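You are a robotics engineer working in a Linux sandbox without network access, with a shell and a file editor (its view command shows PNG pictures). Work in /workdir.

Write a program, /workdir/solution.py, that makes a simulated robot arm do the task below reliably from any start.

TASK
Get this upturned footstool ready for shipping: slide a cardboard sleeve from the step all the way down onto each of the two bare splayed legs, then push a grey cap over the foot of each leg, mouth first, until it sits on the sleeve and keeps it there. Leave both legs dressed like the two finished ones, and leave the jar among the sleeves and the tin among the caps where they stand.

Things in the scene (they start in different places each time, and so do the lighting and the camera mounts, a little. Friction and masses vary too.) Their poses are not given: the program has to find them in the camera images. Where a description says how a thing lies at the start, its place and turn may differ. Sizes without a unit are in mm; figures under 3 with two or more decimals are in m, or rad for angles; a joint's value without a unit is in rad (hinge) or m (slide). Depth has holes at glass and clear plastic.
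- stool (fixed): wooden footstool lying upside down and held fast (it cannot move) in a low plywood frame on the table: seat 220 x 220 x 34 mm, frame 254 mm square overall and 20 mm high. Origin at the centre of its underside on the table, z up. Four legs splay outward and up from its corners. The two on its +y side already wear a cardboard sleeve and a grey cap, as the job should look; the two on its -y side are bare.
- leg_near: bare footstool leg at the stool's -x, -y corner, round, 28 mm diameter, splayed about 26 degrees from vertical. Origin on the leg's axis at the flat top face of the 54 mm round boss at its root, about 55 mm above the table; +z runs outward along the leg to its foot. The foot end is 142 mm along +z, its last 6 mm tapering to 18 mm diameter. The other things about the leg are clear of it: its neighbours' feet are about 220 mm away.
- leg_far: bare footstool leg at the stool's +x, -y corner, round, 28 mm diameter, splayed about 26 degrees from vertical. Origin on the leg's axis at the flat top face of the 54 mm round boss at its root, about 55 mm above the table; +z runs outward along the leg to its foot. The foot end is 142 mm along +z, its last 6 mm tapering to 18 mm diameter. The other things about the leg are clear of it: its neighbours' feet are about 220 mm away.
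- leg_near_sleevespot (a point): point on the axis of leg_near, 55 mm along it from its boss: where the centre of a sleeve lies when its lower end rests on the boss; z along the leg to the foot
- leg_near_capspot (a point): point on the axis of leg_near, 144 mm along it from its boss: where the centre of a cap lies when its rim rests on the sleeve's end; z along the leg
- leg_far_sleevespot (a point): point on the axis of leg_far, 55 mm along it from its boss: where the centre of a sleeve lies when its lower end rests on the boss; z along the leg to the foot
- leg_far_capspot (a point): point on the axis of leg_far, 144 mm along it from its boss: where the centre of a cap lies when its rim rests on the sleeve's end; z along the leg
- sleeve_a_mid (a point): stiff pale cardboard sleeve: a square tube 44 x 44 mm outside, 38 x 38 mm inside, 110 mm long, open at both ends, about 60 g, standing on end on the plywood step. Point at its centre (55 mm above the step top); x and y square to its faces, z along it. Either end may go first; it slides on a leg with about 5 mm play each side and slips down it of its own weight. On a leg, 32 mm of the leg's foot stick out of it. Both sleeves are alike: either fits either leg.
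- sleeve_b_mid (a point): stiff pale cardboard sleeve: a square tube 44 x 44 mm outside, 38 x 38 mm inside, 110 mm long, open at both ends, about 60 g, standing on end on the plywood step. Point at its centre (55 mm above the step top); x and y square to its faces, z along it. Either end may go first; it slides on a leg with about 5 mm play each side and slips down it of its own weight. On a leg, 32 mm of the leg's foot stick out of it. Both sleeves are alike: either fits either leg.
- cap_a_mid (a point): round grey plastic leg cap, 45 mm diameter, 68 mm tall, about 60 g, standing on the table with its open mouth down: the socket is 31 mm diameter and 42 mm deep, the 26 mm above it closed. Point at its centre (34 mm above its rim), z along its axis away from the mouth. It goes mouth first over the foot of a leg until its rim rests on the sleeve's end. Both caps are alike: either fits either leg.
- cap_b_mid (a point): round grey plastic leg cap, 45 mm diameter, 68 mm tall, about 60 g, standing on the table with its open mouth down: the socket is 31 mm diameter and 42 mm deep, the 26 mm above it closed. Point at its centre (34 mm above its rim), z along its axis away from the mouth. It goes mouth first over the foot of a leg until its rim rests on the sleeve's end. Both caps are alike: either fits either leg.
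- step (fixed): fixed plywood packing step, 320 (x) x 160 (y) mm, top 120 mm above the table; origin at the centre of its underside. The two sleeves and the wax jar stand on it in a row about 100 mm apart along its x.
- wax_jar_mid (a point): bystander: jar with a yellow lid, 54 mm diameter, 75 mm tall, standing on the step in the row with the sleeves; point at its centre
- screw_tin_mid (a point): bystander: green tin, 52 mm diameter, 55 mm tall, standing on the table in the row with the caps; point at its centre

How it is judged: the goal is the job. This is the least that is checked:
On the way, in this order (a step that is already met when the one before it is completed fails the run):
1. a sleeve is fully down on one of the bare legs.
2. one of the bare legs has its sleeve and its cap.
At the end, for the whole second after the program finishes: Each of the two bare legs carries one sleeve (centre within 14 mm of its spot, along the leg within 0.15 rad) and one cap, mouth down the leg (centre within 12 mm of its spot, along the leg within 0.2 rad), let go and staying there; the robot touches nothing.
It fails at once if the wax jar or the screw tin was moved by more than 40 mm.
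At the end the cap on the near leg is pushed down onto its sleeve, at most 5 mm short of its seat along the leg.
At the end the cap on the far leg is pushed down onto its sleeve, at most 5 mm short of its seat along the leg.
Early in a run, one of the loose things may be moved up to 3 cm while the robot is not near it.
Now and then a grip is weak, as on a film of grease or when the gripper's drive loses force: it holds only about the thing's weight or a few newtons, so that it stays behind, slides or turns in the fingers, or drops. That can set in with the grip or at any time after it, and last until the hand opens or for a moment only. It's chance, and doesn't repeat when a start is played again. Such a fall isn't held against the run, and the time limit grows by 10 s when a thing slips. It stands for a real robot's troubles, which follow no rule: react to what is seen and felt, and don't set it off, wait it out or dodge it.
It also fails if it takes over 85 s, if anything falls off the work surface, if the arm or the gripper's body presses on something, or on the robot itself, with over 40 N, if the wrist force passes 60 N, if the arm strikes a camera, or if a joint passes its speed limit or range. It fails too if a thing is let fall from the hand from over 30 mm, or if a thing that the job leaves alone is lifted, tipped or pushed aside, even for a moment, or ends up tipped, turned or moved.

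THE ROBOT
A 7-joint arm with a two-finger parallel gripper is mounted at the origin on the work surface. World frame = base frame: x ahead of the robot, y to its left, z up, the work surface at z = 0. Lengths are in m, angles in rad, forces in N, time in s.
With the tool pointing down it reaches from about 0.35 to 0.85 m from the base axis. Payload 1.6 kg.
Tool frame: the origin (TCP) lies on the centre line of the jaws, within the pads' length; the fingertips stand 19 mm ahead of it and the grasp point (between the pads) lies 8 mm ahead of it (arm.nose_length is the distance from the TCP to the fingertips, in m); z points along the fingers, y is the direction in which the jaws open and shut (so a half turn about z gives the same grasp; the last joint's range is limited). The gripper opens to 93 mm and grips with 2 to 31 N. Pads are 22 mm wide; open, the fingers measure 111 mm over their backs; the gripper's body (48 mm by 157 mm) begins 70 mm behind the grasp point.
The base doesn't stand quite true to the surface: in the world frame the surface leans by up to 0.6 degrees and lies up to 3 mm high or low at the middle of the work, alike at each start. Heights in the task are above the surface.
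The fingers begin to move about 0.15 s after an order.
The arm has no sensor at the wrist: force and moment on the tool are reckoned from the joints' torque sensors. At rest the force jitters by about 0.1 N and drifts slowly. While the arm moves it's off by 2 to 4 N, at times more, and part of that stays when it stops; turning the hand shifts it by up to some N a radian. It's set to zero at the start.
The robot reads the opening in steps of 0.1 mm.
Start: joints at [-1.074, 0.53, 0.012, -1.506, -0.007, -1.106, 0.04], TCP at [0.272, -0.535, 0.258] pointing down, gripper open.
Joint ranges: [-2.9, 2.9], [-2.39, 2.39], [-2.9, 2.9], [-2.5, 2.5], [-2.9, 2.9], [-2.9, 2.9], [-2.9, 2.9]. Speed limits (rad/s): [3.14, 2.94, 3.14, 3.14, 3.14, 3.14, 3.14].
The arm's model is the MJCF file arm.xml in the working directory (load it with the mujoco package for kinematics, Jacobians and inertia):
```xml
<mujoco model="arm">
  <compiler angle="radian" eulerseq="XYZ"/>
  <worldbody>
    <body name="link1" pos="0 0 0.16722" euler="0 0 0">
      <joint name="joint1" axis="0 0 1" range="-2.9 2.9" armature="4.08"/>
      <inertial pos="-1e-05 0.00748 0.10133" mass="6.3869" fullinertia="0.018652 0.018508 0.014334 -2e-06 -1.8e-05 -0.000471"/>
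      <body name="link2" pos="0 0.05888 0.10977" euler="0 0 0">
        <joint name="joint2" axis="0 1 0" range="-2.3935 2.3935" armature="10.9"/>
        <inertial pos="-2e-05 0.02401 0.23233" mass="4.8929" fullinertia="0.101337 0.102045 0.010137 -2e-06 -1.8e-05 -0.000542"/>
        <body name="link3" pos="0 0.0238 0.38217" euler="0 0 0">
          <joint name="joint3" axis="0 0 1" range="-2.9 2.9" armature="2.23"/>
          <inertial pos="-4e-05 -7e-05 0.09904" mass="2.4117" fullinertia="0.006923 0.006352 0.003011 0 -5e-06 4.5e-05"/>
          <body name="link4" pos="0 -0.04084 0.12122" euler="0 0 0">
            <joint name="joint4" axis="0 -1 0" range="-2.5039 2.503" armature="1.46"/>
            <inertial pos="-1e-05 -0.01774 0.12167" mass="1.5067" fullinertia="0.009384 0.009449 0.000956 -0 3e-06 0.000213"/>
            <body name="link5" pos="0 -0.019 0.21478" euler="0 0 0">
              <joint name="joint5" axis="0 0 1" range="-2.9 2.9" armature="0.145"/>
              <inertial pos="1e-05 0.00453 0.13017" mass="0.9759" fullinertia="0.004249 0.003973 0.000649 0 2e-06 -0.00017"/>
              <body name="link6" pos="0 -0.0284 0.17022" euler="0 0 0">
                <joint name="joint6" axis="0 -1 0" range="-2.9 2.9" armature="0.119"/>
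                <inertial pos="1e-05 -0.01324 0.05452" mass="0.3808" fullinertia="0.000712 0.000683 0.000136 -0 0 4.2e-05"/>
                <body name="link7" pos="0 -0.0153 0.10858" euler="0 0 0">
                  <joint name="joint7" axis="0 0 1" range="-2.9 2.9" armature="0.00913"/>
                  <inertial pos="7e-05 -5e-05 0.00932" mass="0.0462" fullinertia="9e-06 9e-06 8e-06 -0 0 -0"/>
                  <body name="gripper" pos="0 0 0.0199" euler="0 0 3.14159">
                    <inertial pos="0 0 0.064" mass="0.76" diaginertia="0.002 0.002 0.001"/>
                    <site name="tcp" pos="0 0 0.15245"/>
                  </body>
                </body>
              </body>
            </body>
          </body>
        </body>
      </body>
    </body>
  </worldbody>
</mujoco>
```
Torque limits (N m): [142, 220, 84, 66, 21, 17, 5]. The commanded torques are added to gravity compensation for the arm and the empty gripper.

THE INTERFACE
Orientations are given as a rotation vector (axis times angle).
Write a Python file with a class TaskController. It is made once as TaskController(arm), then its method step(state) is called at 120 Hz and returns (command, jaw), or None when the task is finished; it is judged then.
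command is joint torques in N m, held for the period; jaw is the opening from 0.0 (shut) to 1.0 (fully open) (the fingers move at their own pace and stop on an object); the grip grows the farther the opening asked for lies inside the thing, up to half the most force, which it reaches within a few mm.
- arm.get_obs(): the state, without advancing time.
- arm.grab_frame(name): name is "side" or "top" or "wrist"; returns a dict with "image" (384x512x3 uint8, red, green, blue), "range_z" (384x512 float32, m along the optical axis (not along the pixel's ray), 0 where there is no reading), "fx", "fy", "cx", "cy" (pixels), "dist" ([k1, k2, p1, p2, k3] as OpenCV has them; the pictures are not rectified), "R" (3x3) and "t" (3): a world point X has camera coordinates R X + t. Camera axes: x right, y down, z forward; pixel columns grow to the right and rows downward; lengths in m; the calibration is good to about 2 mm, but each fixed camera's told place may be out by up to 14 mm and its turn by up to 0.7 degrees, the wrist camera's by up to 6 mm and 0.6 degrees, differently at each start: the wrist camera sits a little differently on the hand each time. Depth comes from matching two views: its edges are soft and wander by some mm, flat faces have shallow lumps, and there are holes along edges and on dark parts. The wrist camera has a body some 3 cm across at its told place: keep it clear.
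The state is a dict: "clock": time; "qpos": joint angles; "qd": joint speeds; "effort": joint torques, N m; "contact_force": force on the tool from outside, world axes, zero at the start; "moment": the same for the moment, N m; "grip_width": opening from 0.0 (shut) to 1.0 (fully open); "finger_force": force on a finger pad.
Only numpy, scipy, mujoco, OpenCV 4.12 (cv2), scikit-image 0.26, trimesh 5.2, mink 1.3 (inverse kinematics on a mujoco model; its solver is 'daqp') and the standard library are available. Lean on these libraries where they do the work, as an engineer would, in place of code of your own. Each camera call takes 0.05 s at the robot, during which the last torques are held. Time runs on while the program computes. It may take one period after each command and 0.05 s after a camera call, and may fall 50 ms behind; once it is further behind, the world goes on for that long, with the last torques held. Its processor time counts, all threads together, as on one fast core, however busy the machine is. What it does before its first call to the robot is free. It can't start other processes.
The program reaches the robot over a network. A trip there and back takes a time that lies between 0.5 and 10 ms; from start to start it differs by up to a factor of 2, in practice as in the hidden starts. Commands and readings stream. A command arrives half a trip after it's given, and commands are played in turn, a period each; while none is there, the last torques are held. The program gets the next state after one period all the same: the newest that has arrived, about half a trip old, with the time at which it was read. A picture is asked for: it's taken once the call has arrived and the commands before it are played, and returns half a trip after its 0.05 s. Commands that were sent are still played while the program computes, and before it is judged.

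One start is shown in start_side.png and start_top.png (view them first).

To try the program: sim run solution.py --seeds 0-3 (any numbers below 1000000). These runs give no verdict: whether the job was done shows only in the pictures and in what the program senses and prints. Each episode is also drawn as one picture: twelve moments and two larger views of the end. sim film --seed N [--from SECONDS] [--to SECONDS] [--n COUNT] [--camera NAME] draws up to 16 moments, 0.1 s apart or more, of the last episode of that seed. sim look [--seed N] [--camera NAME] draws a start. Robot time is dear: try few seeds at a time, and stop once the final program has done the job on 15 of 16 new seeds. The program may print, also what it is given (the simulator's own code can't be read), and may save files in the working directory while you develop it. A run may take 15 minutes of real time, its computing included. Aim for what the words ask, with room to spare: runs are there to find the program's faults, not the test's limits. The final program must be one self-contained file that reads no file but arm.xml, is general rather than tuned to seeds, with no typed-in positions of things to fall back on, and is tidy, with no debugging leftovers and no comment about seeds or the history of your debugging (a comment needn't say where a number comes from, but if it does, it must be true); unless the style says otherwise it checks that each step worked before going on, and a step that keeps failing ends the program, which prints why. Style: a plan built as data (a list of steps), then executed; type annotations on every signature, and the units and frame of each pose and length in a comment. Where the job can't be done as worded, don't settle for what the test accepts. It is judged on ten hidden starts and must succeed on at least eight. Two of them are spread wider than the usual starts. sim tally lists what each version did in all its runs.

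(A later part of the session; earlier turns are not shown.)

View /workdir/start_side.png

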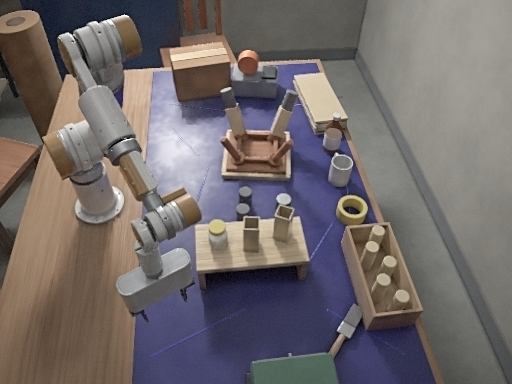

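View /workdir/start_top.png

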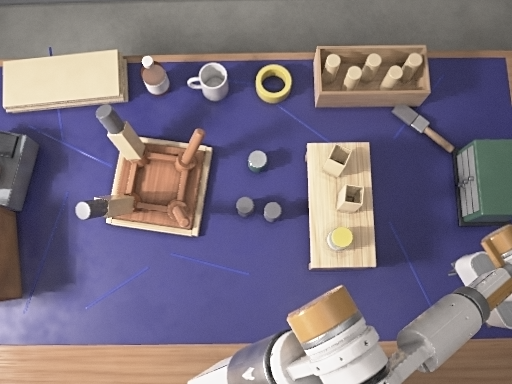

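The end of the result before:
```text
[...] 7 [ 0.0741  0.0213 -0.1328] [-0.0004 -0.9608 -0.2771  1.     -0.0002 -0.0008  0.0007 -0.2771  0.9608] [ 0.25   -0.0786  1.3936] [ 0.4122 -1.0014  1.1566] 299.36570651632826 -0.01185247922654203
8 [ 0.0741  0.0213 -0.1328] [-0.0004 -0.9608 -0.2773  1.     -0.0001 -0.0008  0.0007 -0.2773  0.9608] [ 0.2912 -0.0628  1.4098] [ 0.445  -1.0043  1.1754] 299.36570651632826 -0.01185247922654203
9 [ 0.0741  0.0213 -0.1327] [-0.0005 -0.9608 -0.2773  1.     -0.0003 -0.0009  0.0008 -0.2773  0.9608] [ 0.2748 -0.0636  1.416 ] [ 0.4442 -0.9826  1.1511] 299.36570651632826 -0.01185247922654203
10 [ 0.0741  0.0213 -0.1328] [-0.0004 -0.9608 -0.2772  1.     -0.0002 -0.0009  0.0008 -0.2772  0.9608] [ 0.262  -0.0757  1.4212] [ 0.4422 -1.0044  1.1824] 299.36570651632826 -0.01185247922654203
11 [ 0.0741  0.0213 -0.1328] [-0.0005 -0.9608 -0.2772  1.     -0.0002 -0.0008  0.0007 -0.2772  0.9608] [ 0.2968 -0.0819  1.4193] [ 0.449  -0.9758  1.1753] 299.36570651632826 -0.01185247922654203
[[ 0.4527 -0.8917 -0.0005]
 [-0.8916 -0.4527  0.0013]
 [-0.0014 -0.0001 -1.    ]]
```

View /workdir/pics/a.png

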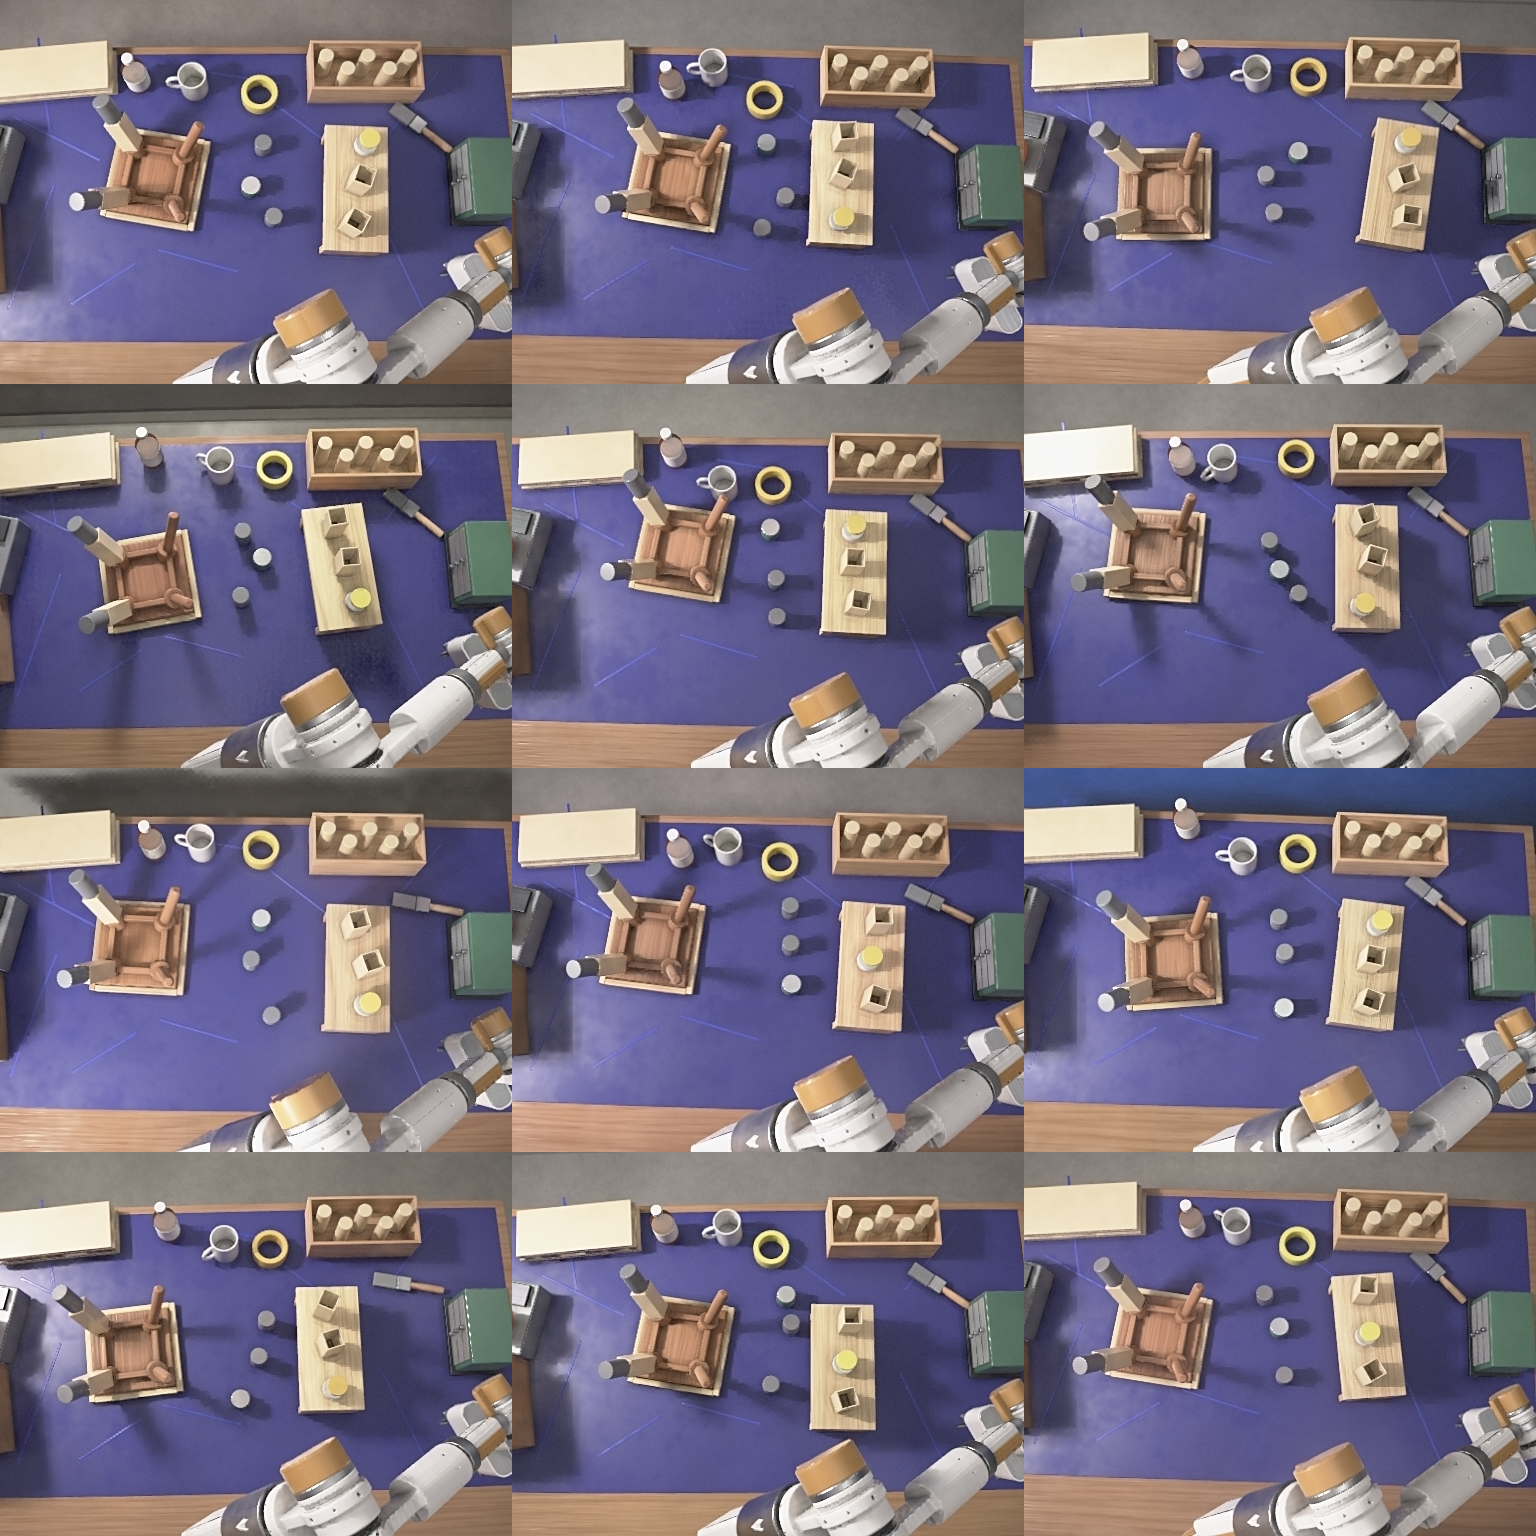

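```bash
cd /workdir; cat > dev/u.py <<'E'
import numpy as np,pickle,cv2,mujoco
np.set_printoptions(precision=4,suppress=True,linewidth=160)
def cloud(f):
    K=np.array([[f['fx'],0,f['cx']],[0,f['fy'],f['cy']],[0,0,1]])
    h,w=f['range_z'].shape
    uv=np.stack(np.meshgrid(np.arange(w),np.arange(h)),-1).reshape(-1,1,2).astype(np.float64)
    n=cv2.undistortPoints(uv,K,np.array(f['dist'])).reshape(h,w,2)
    z=f['range_z'].astype(float)
    P=np.dstack([n*z[...,None],z])
    return (P-f['t'])@f['R'], z>0
def hm(z,ok,lo,hi):
    c=cv2.applyColorMap((np.clip((z-lo)/(hi-lo),0,1)*255).astype(np.uint8),cv2.COLORMAP_TURBO);c[~ok]=0
    return c
E
cat > dev/v1.py <<'E'
from u import *
D=pickle.load(open('data/start_0.pkl','rb'))
rows=[]
for n in ('top','side'):
    P,ok=cloud(D[n])
    a=np.hstack([D[n]['image'][...,::-1],hm(P[...,2],ok,-.02,.27)])
    rows.append(a)
P,ok=cloud(D['wrist']);rows.append(np.hstack([D['wrist']['image'][...,::-1],hm(D['wrist']['range_z'],ok,0,.45)]))
cv2.imwrite('pics/a.png',cv2.resize(np.vstack(rows),None,fx=1.6,fy=1.6,interpolation=cv2.INTER_NEAREST))
z=D['wrist']['range_z'];print(z[z>0].min())
E
python dev/v1.py
```

View /workdir/pics/a.png

```text
0.05925075
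```

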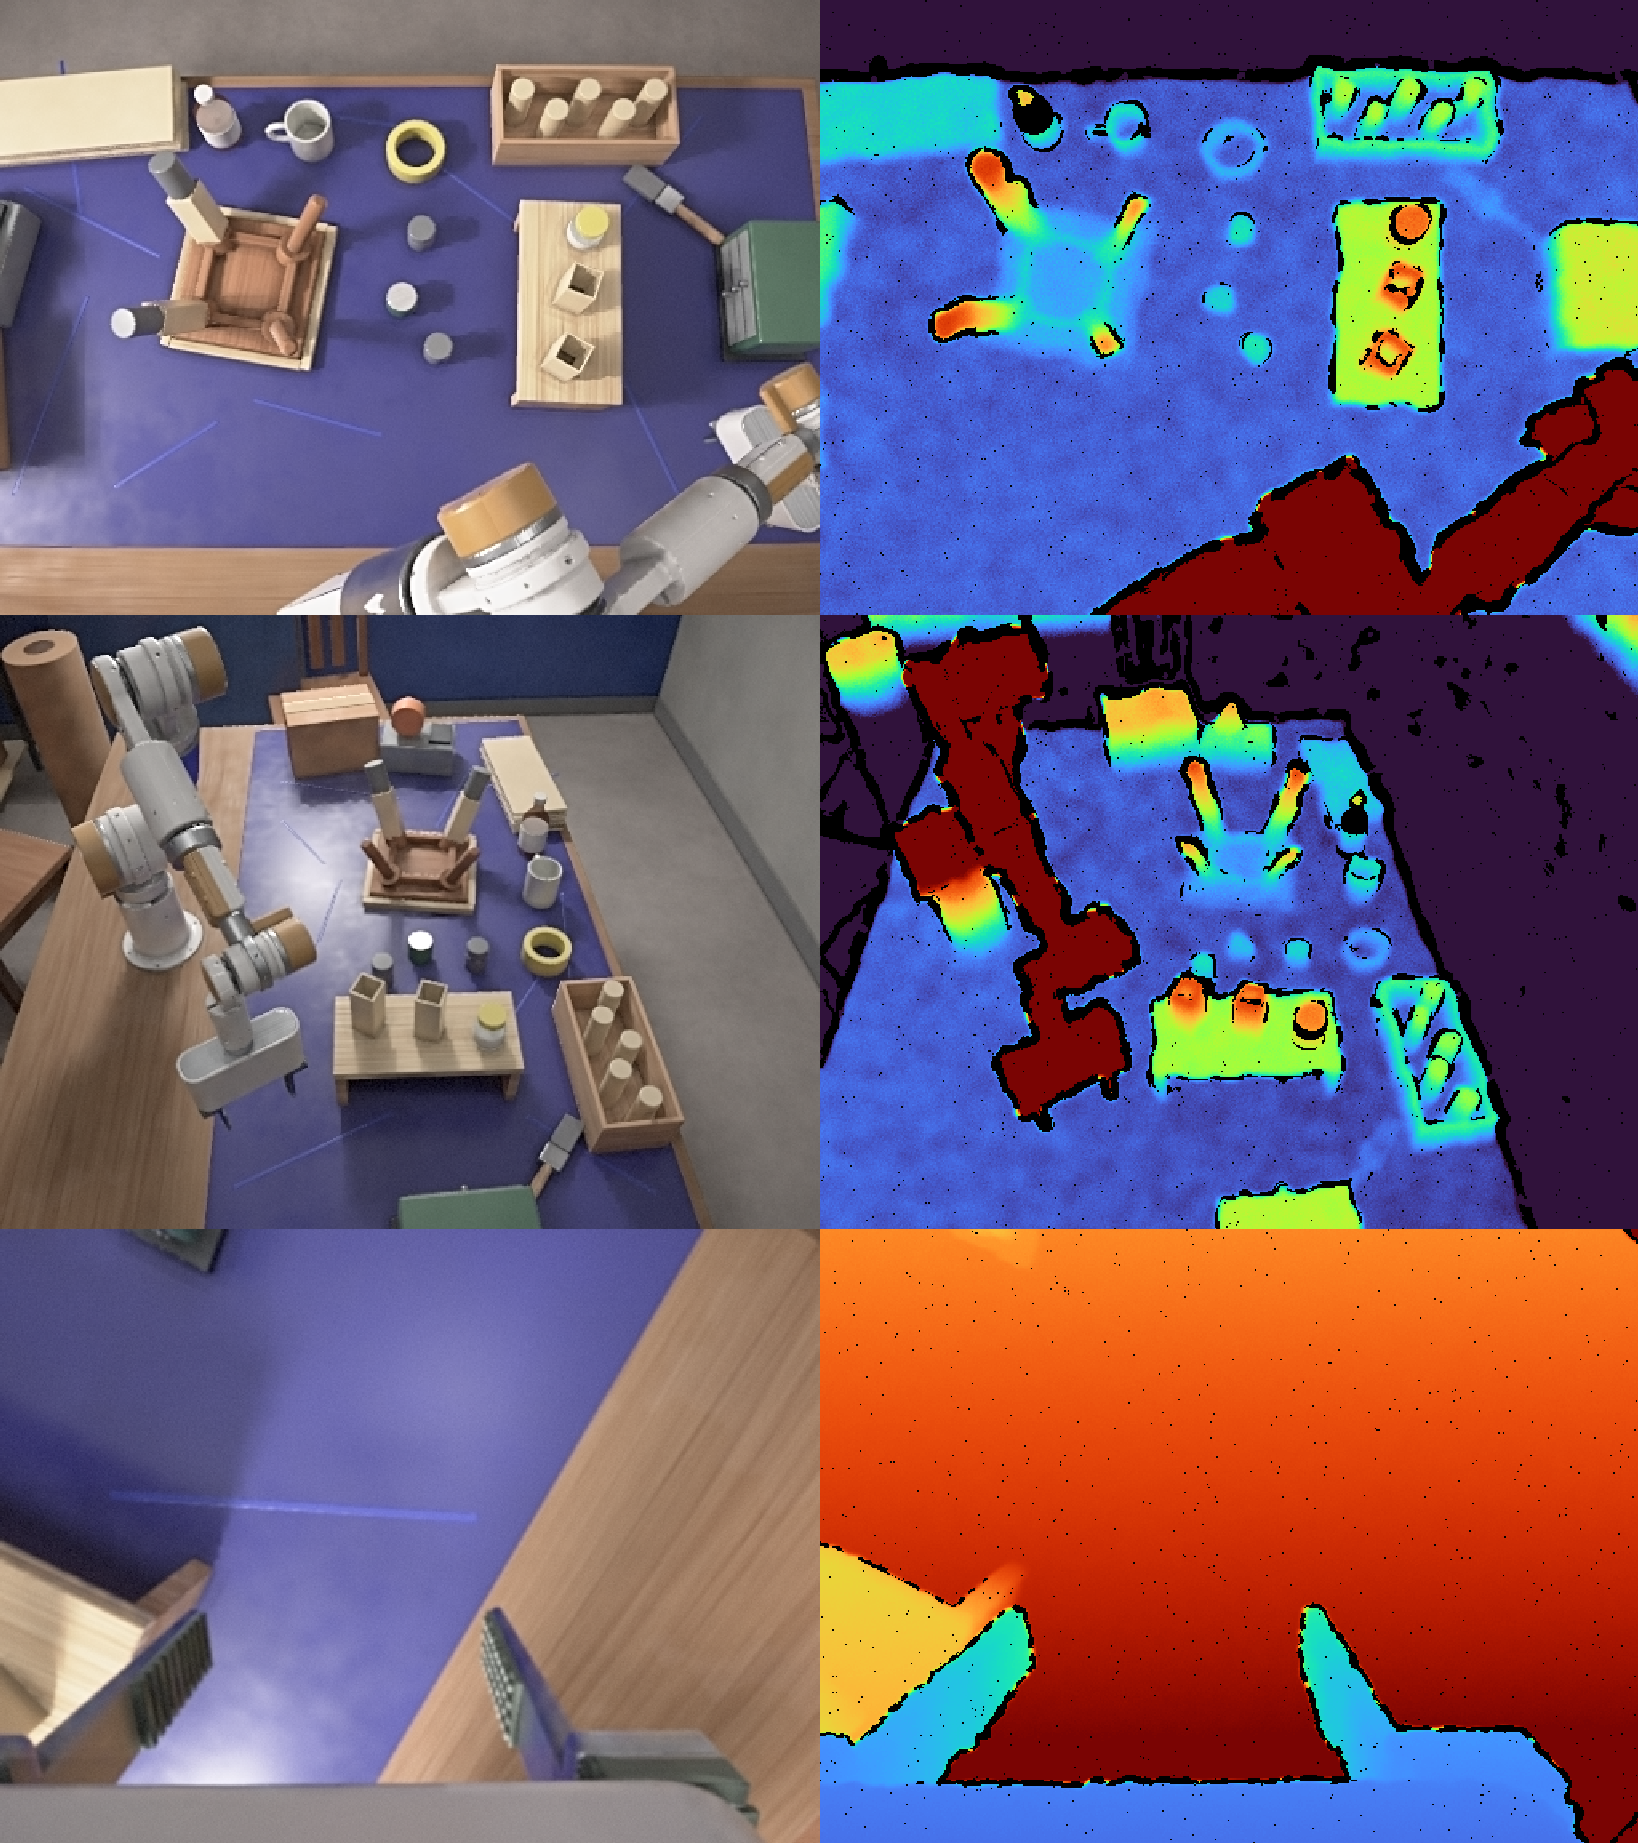

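```bash
cd /workdir; cat > dev/v2.py <<'E'
from u import *
from scipy import ndimage as ni
m=mujoco.MjModel.from_xml_path('arm.xml');d=mujoco.MjData(m)
ims=[]
for i in range(12):
    D=pickle.load(open(f'data/start_{i}.pkl','rb'))
    P,ok=cloud(D['top'])
    roi=ok&(P[...,0]>.25)&(P[...,0]<.85)&(abs(P[...,1])<.5)
    t=P[roi&(abs(P[...,2])<.02)]
    A=np.c_[t[:,0]-.55,t[:,1],np.ones(len(t))];c=np.linalg.lstsq(A,t[:,2],rcond=None)[0]
    print(i,'plane',c,np.std(A@c-t[:,2]))
    Z=P[...,2]-(c[0]*(P[...,0]-.55)+c[1]*P[...,1]+c[2])
    L,n=ni.label(roi&(Z>.15)&(Z<.3))
    for k in range(1,n+1):
        if (L==k).sum()>30:
            q=P[L==k];zz=Z[L==k];top=zz>np.percentile(zz,95)-.012
            print('   ',(L==k).sum(),q[top].mean(0)[:2],round(np.percentile(zz,95),3))
    d.qpos[:]=D['obs']['qpos'];mujoco.mj_kinematics(m,d)
    Rt=d.site_xmat[0].reshape(3,3);p=d.site_xpos[0]
    P,ok=cloud(D['wrist']);T=((P-p)@Rt)[ok&(D['wrist']['range_z']<.2)]
    if i<4:
        row=[]
        for a,b in((1,2),(1,0),(0,2)):
            im=np.full((400,560,3),255,np.uint8)
            for g in range(-100,101,10):
                cv2.line(im,(280+g*4,0),(280+g*4,400),(220,220,220) if g else (0,0,255));cv2.line(im,(0,(300 if b==2 else 200)+g*4),(560,(300 if b==2 else 200)+g*4),(220,220,220) if g else (0,0,255))
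            u=(T[:,a]*4000+280).astype(int);v=(T[:,b]*4000+(300 if b==2 else 200)).astype(int);k=(u>=0)&(u<560)&(v>=0)&(v<400)
            im[v[k],u[k]]=0;row.append(im)
        ims.append(np.hstack(row))
cv2.imwrite('pics/a.png',np.vstack(ims))
E
python dev/v2.py
```

View /workdir/pics/a.png

```text
0 plane [-0.0047 -0.0025  0.0113] 0.003856786904413651
    552 [0.7245 0.2555] 0.219
    89 [0.6718 0.0412] 0.179
    347 [ 0.64   -0.3715] 0.197
    482 [ 0.5431 -0.3514] 0.205
    517 [0.4925 0.303 ] 0.216
    432 [ 0.445  -0.3259] 0.206
    93 [0.4652 0.0826] 0.179
1 plane [ 0.0023 -0.0019  0.013 ] 0.003712756366345174
    57 [0.8382 0.17  ] 0.17
    438 [0.7143 0.2481] 0.219
    562 [ 0.6655 -0.2823] 0.206
    80 [0.673  0.0282] 0.183
    216 [ 0.5962 -0.2858] 0.208
    140 [ 0.5551 -0.2742] 0.203
    412 [0.4766 0.2787] 0.219
    302 [ 0.4648 -0.2721] 0.199
    72 [0.4611 0.0573] 0.184
2 plane [-0.0028 -0.0117  0.0021] 0.0050760132893343125
    488 [0.627  0.3552] 0.218
    345 [ 0.6363 -0.3927] 0.197
    69 [0.628  0.1368] 0.177
    432 [ 0.5394 -0.3756] 0.204
    204 [ 0.4365 -0.37  ] 0.202
    178 [ 0.4467 -0.4012] 0.206
    460 [0.3919 0.3508] 0.22
    63 [0.4072 0.1249] 0.181
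3 plane [-0.0029  0.0031 -0.0044] 0.0062341989079422976
    465 [ 0.6373 -0.2732] 0.201
    49 [0.6608 0.1287] 0.172
    525 [0.6295 0.3532] 0.217
    439 [ 0.5414 -0.2971] 0.202
    305 [ 0.444  -0.3191] 0.198
    84 [0.4412 0.0985] 0.178
    528 [0.3927 0.3122] 0.217
4 plane [ 0.0034 -0.0043 -0.0069] 0.006891462622903592
    449 [0.7475 0.255 ] 0.215
    77 [0.7026 0.0362] 0.176
    308 [ 0.6315 -0.2926] 0.194
    361 [ 0.5494 -0.2879] 0.202
    518 [0.513  0.2936] 0.216
    52 [0.4901 0.0704] 0.177
    438 [ 0.4456 -0.298 ] 0.199
5 plane [ 0.0005 -0.0047  0.0004] 0.005179781145328397
    528 [0.725  0.3408] 0.217
    65 [0.6993 0.1127] 0.175
    492 [ 0.6395 -0.3067] 0.206
    415 [ 0.541 -0.321] 0.201
    468 [0.4921 0.3652] 0.217
    45 [0.4874 0.1438] 0.176
    349 [ 0.4322 -0.2898] 0.199
6 plane [ 0.0034 -0.0128  0.0006] 0.005321317133414714
    459 [0.6995 0.325 ] 0.22
    70 [0.6856 0.102 ] 0.178
    435 [ 0.6125 -0.3452] 0.207
    388 [ 0.5116 -0.3642] 0.207
    530 [0.4615 0.3351] 0.217
    88 [0.4681 0.1082] 0.18
    355 [ 0.4179 -0.3684] 0.198
7 plane [ 0.0095 -0.0053 -0.0017] 0.005545822073932611
    61 [0.8278 0.1724] 0.168
    467 [0.7055 0.3461] 0.219
    71 [0.6738 0.1175] 0.18
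    441 [ 0.6139 -0.3446] 0.207
    286 [ 0.5206 -0.322 ] 0.197
    522 [0.4679 0.3697] 0.215
    88 [0.4653 0.1411] 0.179
    413 [ 0.4256 -0.3326] 0.203
8 plane [-0.0014 -0.005   0.0049] 0.004606052259185407
    456 [0.6401 0.3006] 0.217
    85 [0.6514 0.0791] 0.178
    357 [ 0.6139 -0.3518] 0.199
    392 [ 0.5274 -0.3353] 0.204
    426 [ 0.4232 -0.3209] 0.198
    473 [0.4044 0.2802] 0.216
    75 [0.4368 0.0567] 0.178
9 plane [ 0.0011 -0.0065  0.002 ] 0.0051979537381511304
    419 [0.6536 0.372 ] 0.218
    95 [0.6635 0.1482] 0.182
    202 [ 0.6396 -0.2754] 0.205
    117 [ 0.6063 -0.2549] 0.205
    368 [ 0.5303 -0.2705] 0.203
    67 [0.4537 0.1287] 0.181
    332 [ 0.4195 -0.2772] 0.196
    478 [0.4203 0.3505] 0.216
10 plane [-0.004  -0.0046 -0.0073] 0.007160979766122173
    516 [0.6744 0.2597] 0.218
    65 [0.6242 0.0369] 0.175
    340 [ 0.5651 -0.2778] 0.203
    322 [ 0.4556 -0.2646] 0.198
    407 [0.4359 0.2985] 0.217
    69 [0.409  0.0729] 0.177
    110 [ 0.3719 -0.2792] 0.201
    71 [ 0.3528 -0.2437] 0.195
11 plane [-0.003   0.0037  0.0057] 0.004617454811946015
    58 [0.84   0.1452] 0.166
    481 [0.6624 0.3225] 0.219
    396 [ 0.6433 -0.3071] 0.204
    55 [0.6189 0.1051] 0.178
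    320 [ 0.5273 -0.3109] 0.196
    480 [0.4279 0.3545] 0.218
    164 [ 0.4392 -0.3385] 0.199
    177 [ 0.421  -0.2996] 0.193
    58 [0.4105 0.1304] 0.177
```

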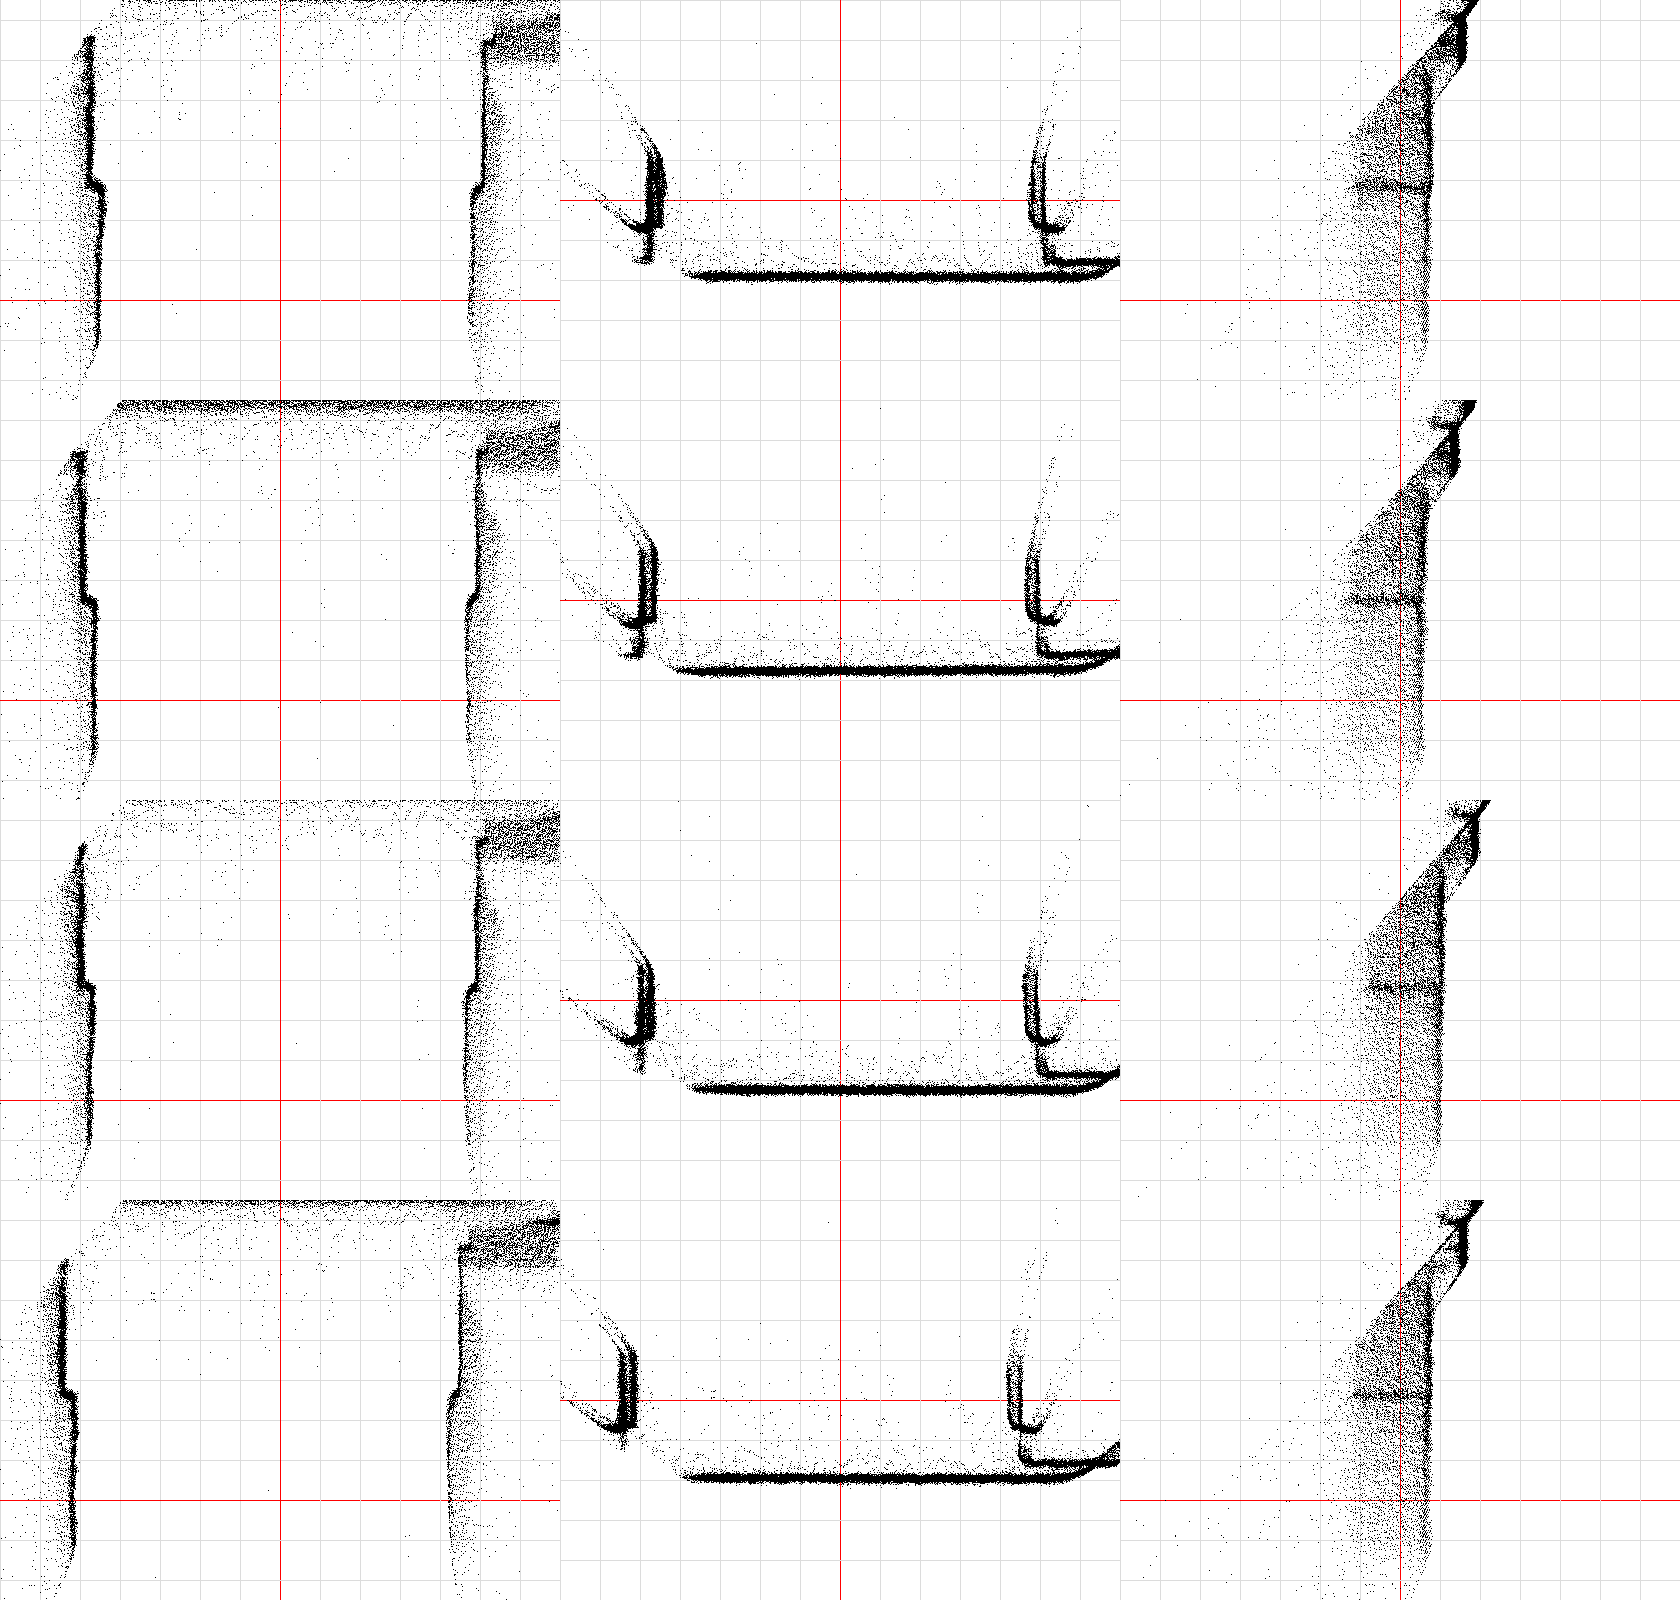

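```bash
cd /workdir; cat > dev/cap1.py <<'E'
import numpy as np, pickle, time, os, glob, mujoco, mink
from scipy.spatial.transform import Rotation as Ro
np.set_printoptions(precision=4,suppress=True,linewidth=160)
DT=1/120
def pose(p,yaw,tilt=0):
    T=np.eye(4);T[:3,:3]=(Ro.from_euler('z',yaw)*Ro.from_euler('x',np.pi)*Ro.from_euler('y',tilt)).as_matrix();T[:3,3]=p;return T
class TaskController:
    def __init__(s, arm):
        s.arm=arm
        s.m=mujoco.MjModel.from_xml_path('arm.xml');s.m.opt.gravity[:]=0;s.d=mujoco.MjData(s.m)
        s.cfg=mink.Configuration(s.m);s.task=mink.FrameTask('tcp','site',1.,.3,lm_damping=1e-2)
        s.post=mink.PostureTask(s.m,cost=[0,0,.1,0,0,0,0]);s.post.set_target(np.zeros(7))
        s.lim=[mink.ConfigurationLimit(s.m)]
        s.st=arm.get_obs();s.q=s.st['qpos'].copy();s.I=np.zeros(7);s.jaw=1.;s.log=[];s.views=[]
        s.g=s.run()
    def ik(s,T,q):
        s.cfg.update(q);s.task.set_target(mink.SE3.from_matrix(T))
        for i in range(60):
            v=mink.solve_ik(s.cfg,[s.task,s.post],1.,'daqp',damping=1e-5,limits=s.lim);s.cfg.integrate_inplace(v,1.)
            if abs(v).max()<1e-4:break
        return s.cfg.q.copy()
    def servo(s,q,v,a):
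        st=s.st;s.d.qpos[:]=st['qpos'];s.d.qvel[:]=v;mujoco.mj_forward(s.m,s.d)
        M=np.zeros((7,7))
        for i in range(7): mujoco.mj_mulM(s.m,s.d,M[i],np.eye(7)[i])
        e=q-st['qpos'];w=25.
        s.I+=M@e*w*w*5*DT
        tau=M@(a+w*w*e+1.7*w*(v-st['qd']))+s.d.qfrc_bias+s.I
        s.log.append(np.r_[st['clock'],q,v,a,st['qpos'],st['qd'],tau,s.I,st['contact_force'],st['grip_width'],st['finger_force'],st['effort']])
        return tau,s.jaw
    def move(s,q1,T):
        q0=s.q;n=int(T/DT)
        for i in range(1,n+1):
            u=i/n;D=q1-q0
            yield s.servo(q0+D*(10*u**3-15*u**4+6*u**5),D*(30*u*u-60*u**3+30*u**4)/T,D*(60*u-180*u*u+120*u**3)/T/T)
        s.q=q1
    def hold(s,T):
        for i in range(int(T/DT)): yield s.servo(s.q,np.zeros(7),np.zeros(7))
    def snap(s):
        f=s.arm.grab_frame('wrist');f['q']=s.st['qpos'].copy();f['w']=s.st['grip_width'];s.views.append(f)
    def run(s):
        top=s.arm.grab_frame('top');s.snap()
        for p,yaw,tilt,T in [((.50,-.31,.36),0,0,1.6),((.50,-.31,.32),-1.57,0,1.6),((.5,-.07,.30),0,0,1.6),((.5,-.07,.22),0,0,.8),((.5,.08,.33),0,0,1.2),((.55,.04,.30),1.57,0,1.6),((.55,.1,.30),-1.57,0,2.4),((.45,.08,.27),-.7,0,1.2),((.65,.06,.27),-.7,0,1.2)]:
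            t=time.process_time();q=s.ik(pose(p,yaw,tilt),s.q);t=time.process_time()-t
            yield from s.move(q,T)
            e0=q-s.st['qpos']
            yield from s.hold(.4)
            print(round(t,4),q,e0*1e3,(q-s.st['qpos'])*1e3,s.st['contact_force'])
            s.snap()
        s.jaw=.45
        yield from s.hold(1.0);s.snap()
        n=len(glob.glob('/workdir/data/views_*.pkl'))
        pickle.dump(dict(top=top,views=s.views,log=np.array(s.log)),open(f'/workdir/data/views_{n}.pkl','wb'))
    def step(s,st):
        s.st=st
        return next(s.g,None)
E
time sim run dev/cap1.py --seeds 0-1
cat > dev/v3.py <<'E'
from u import *
D=pickle.load(open('data/views_0.pkl','rb'))
ims=[]
for f in D['views'][1:9]:
    P,ok=cloud(f);ims.append(np.hstack([f['image'][...,::-1],hm(P[...,2],ok,-.02,.27)]))
cv2.imwrite('pics/a.png',np.vstack([np.hstack(ims[i*2:i*2+2]) for i in range(4)]))
E
python dev/v3.py; python -c "import matplotlib"
```

View /workdir/pics/a.png

```text
seed 0: ran (19.71 s)
  peaks (forces smoothed over 0.04 s; joint_speed as a share of its limit): {'wrist_N': 0.66, 'joint_speed': 0.82}
  printed:
    0.0 [-0.5195  0.4391  0.     -1.3722 -0.     -1.3303 -0.5195] [-0.0863  0.01    0.023   0.0443  0.0709  0.0965  3.7733] [-0.0655  0.0404  0.0091 -0.0507  0.0594  0.105   3.793 ] [-4.3858 -1.0685 -1.2205]
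    0.0 [-0.5195  0.462  -0.     -1.4441  0.     -1.2355  1.0505] [ -0.1246  -0.0327   0.0214  -0.0129  -0.2151  -0.0524 -10.737 ] [-0.0993 -0.0052  0.0231  0.0182 -0.2914 -0.0688 -8.6262] [ 0.8904 -0.1054 -1.0666]
    0.0 [-0.0978  0.3247  0.     -1.7126 -0.     -1.1043 -0.0978] [-0.0043  0.0146  0.0089  0.0517 -0.2534 -0.0635  7.7914] [-0.1479  0.05    0.049   0.0083 -0.2365 -0.0833  7.8075] [-4.636  -1.9684 -0.7279]
    0.0 [-0.0978  0.4115  0.     -1.8238 -0.     -0.9063 -0.0978] [-0.1172  0.0729  0.0278 -0.008   0.0856 -0.2065 -0.1545] [-0.107  -0.0505  0.074   0.017   0.0749 -0.2072 -0.1416] [-5.7237 -1.2699 -0.2778]
    0.0 [ 0.1999  0.3024  0.     -1.659  -0.     -1.1802  0.1999] [-0.0068 -0.0568  0.032  -0.0279  0.0569  0.1493 -3.7293] [-0.0425  0.0567 -0.0062 -0.0908  0.0876  0.1837 -3.7489] [-5.4974 -1.4457 -0.8974]
    0.0 [ 0.1104  0.4085 -0.     -1.5852  0.     -1.1479 -1.4596] [ 0.0341 -0.0001 -0.0082 -0.024   0.0823  0.0078 11.2981] [ 0.0149 -0.0527 -0.0284 -0.0336  0.0712 -0.0089  8.2502] [-4.4258 -8.2431 -0.2885]
    0.0 [ 0.2172  0.4223 -0.     -1.5635  0.     -1.1558  1.7872] [-0.0192 -0.021   0.0154 -0.014   0.0714  0.0535 -8.3223] [ 0.024   0.0103 -0.0683 -0.0188  0.1046  0.0284 -8.3769] [-0.5006  0.0905 -0.2607]
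    0.0 [ 0.2216  0.2707  0.     -1.8805 -0.     -0.9904  0.9216] [-0.003   0.0304 -0.0444  0.0258  0.0892 -0.1401 10.8175] [-0.0164  0.0512 -0.0168  0.0833  0.0386 -0.1455  9.2926] [-2.685  -0.1318 -0.2575]
    0.004 [ 0.124   0.6194  0.     -1.3123 -0.     -1.2099  0.824 ] [ 0.0201  0.0184 -0.0185 -0.1763  0.0875  0.219   1.308 ] [-0.0083 -0.0819 -0.053  -0.1555  0.0701  0.2081  1.3711] [-2.3427  0.0935 -0.9568]
seed 1: ran (19.71 s)
  peaks (forces smoothed over 0.04 s; joint_speed as a share of its limit): {'wrist_N': 0.65, 'joint_speed': 0.82}
  printed:
    0.0 [-0.5195  0.4391  0.     -1.3722 -0.     -1.3303 -0.5195] [-0.0206  0.0029  0.0614 -0.0517 -0.0148  0.1143  3.7994] [-0.1351 -0.0028  0.0262 -0.0352  0.0736  0.0649  3.7415] [2.2087 3.9912 0.3643]
    0.0 [-0.5195  0.462  -0.     -1.4441  0.     -1.2355  1.0505] [ -0.1237  -0.0002   0.0381   0.0093  -0.1626  -0.0408 -10.7005] [-0.034  -0.0508  0.0395  0.0128 -0.173  -0.0689 -8.6462] [-0.1958  1.0752 -1.076 ]
    0.0 [-0.0978  0.3247  0.     -1.7126 -0.     -1.1043 -0.0978] [-0.094  -0.0349  0.0803  0.0079 -0.1235 -0.0849  7.7914] [-0.0414  0.0162  0.0705  0.0472 -0.1373 -0.0077  7.8199] [0.9407 3.6333 0.759 ]
    0.0 [-0.0978  0.4115  0.     -1.8238 -0.     -0.9063 -0.0978] [-0.0544  0.0407  0.076  -0.013  -0.1015 -0.1708 -0.1441] [-0.0724 -0.0475  0.0666  0.0611 -0.1311 -0.1484 -0.0957] [3.1525 3.8293 0.6812]
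    0.0 [ 0.1999  0.3024  0.     -1.659  -0.     -1.1802  0.1999] [-0.0269 -0.0337 -0.04   -0.0301 -0.1512  0.147  -3.7361] [-0.0624  0.0594 -0.0325 -0.0432 -0.1733  0.1835 -3.7316] [1.1916 3.6861 0.1837]
    0.0 [ 0.1104  0.4085 -0.     -1.5852  0.     -1.1479 -1.4596] [ 0.014  -0.0152 -0.0636 -0.0448  0.0904  0.026  11.3592] [ 0.0029 -0.0252 -0.0372 -0.0027  0.0354 -0.0223  8.2814] [-1.4986  6.4008 -0.8081]
    0.0 [ 0.2172  0.4223 -0.     -1.5635  0.     -1.1558  1.7872] [-0.0127  0.0624 -0.0437 -0.0325  0.0491  0.0064 -8.3771] [ 0.0102 -0.0553 -0.0127 -0.0039  0.0706 -0.0135 -8.3665] [-0.1187  0.6729  0.7823]
    0.0 [ 0.2216  0.2707  0.     -1.8805 -0.     -0.9904  0.9216] [-0.0217 -0.0364  0.0323  0.1047  0.0476 -0.1029 10.8144] [ 0.0327  0.043  -0.0188  0.0719  0.0949 -0.1882  9.3245] [ 1.4498  1.0283 -0.2064]
    0.0 [ 0.124   0.6194  0.     -1.3123 -0.     -1.2099  0.824 ] [-0.0078  0.0499  0.086  -0.1403  0.0353  0.2259  1.3683] [-0.035  -0.0438  0.1003 -0.1537  0.0236  0.1985  1.3807] [ 0.718  1.895 -0.132]
seed 0 drawn, picture: /workdir/pics/film_14_0.png
seed 1 drawn, picture: /workdir/pics/film_14_1.png
2 run

real	0m17.156s
user	0m0.035s
sys	0m0.000s
Traceback (most recent call last):
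  File "<string>", line 1, in <module>
    import matplotlib
ModuleNotFoundError: No module named 'matplotlib'
```

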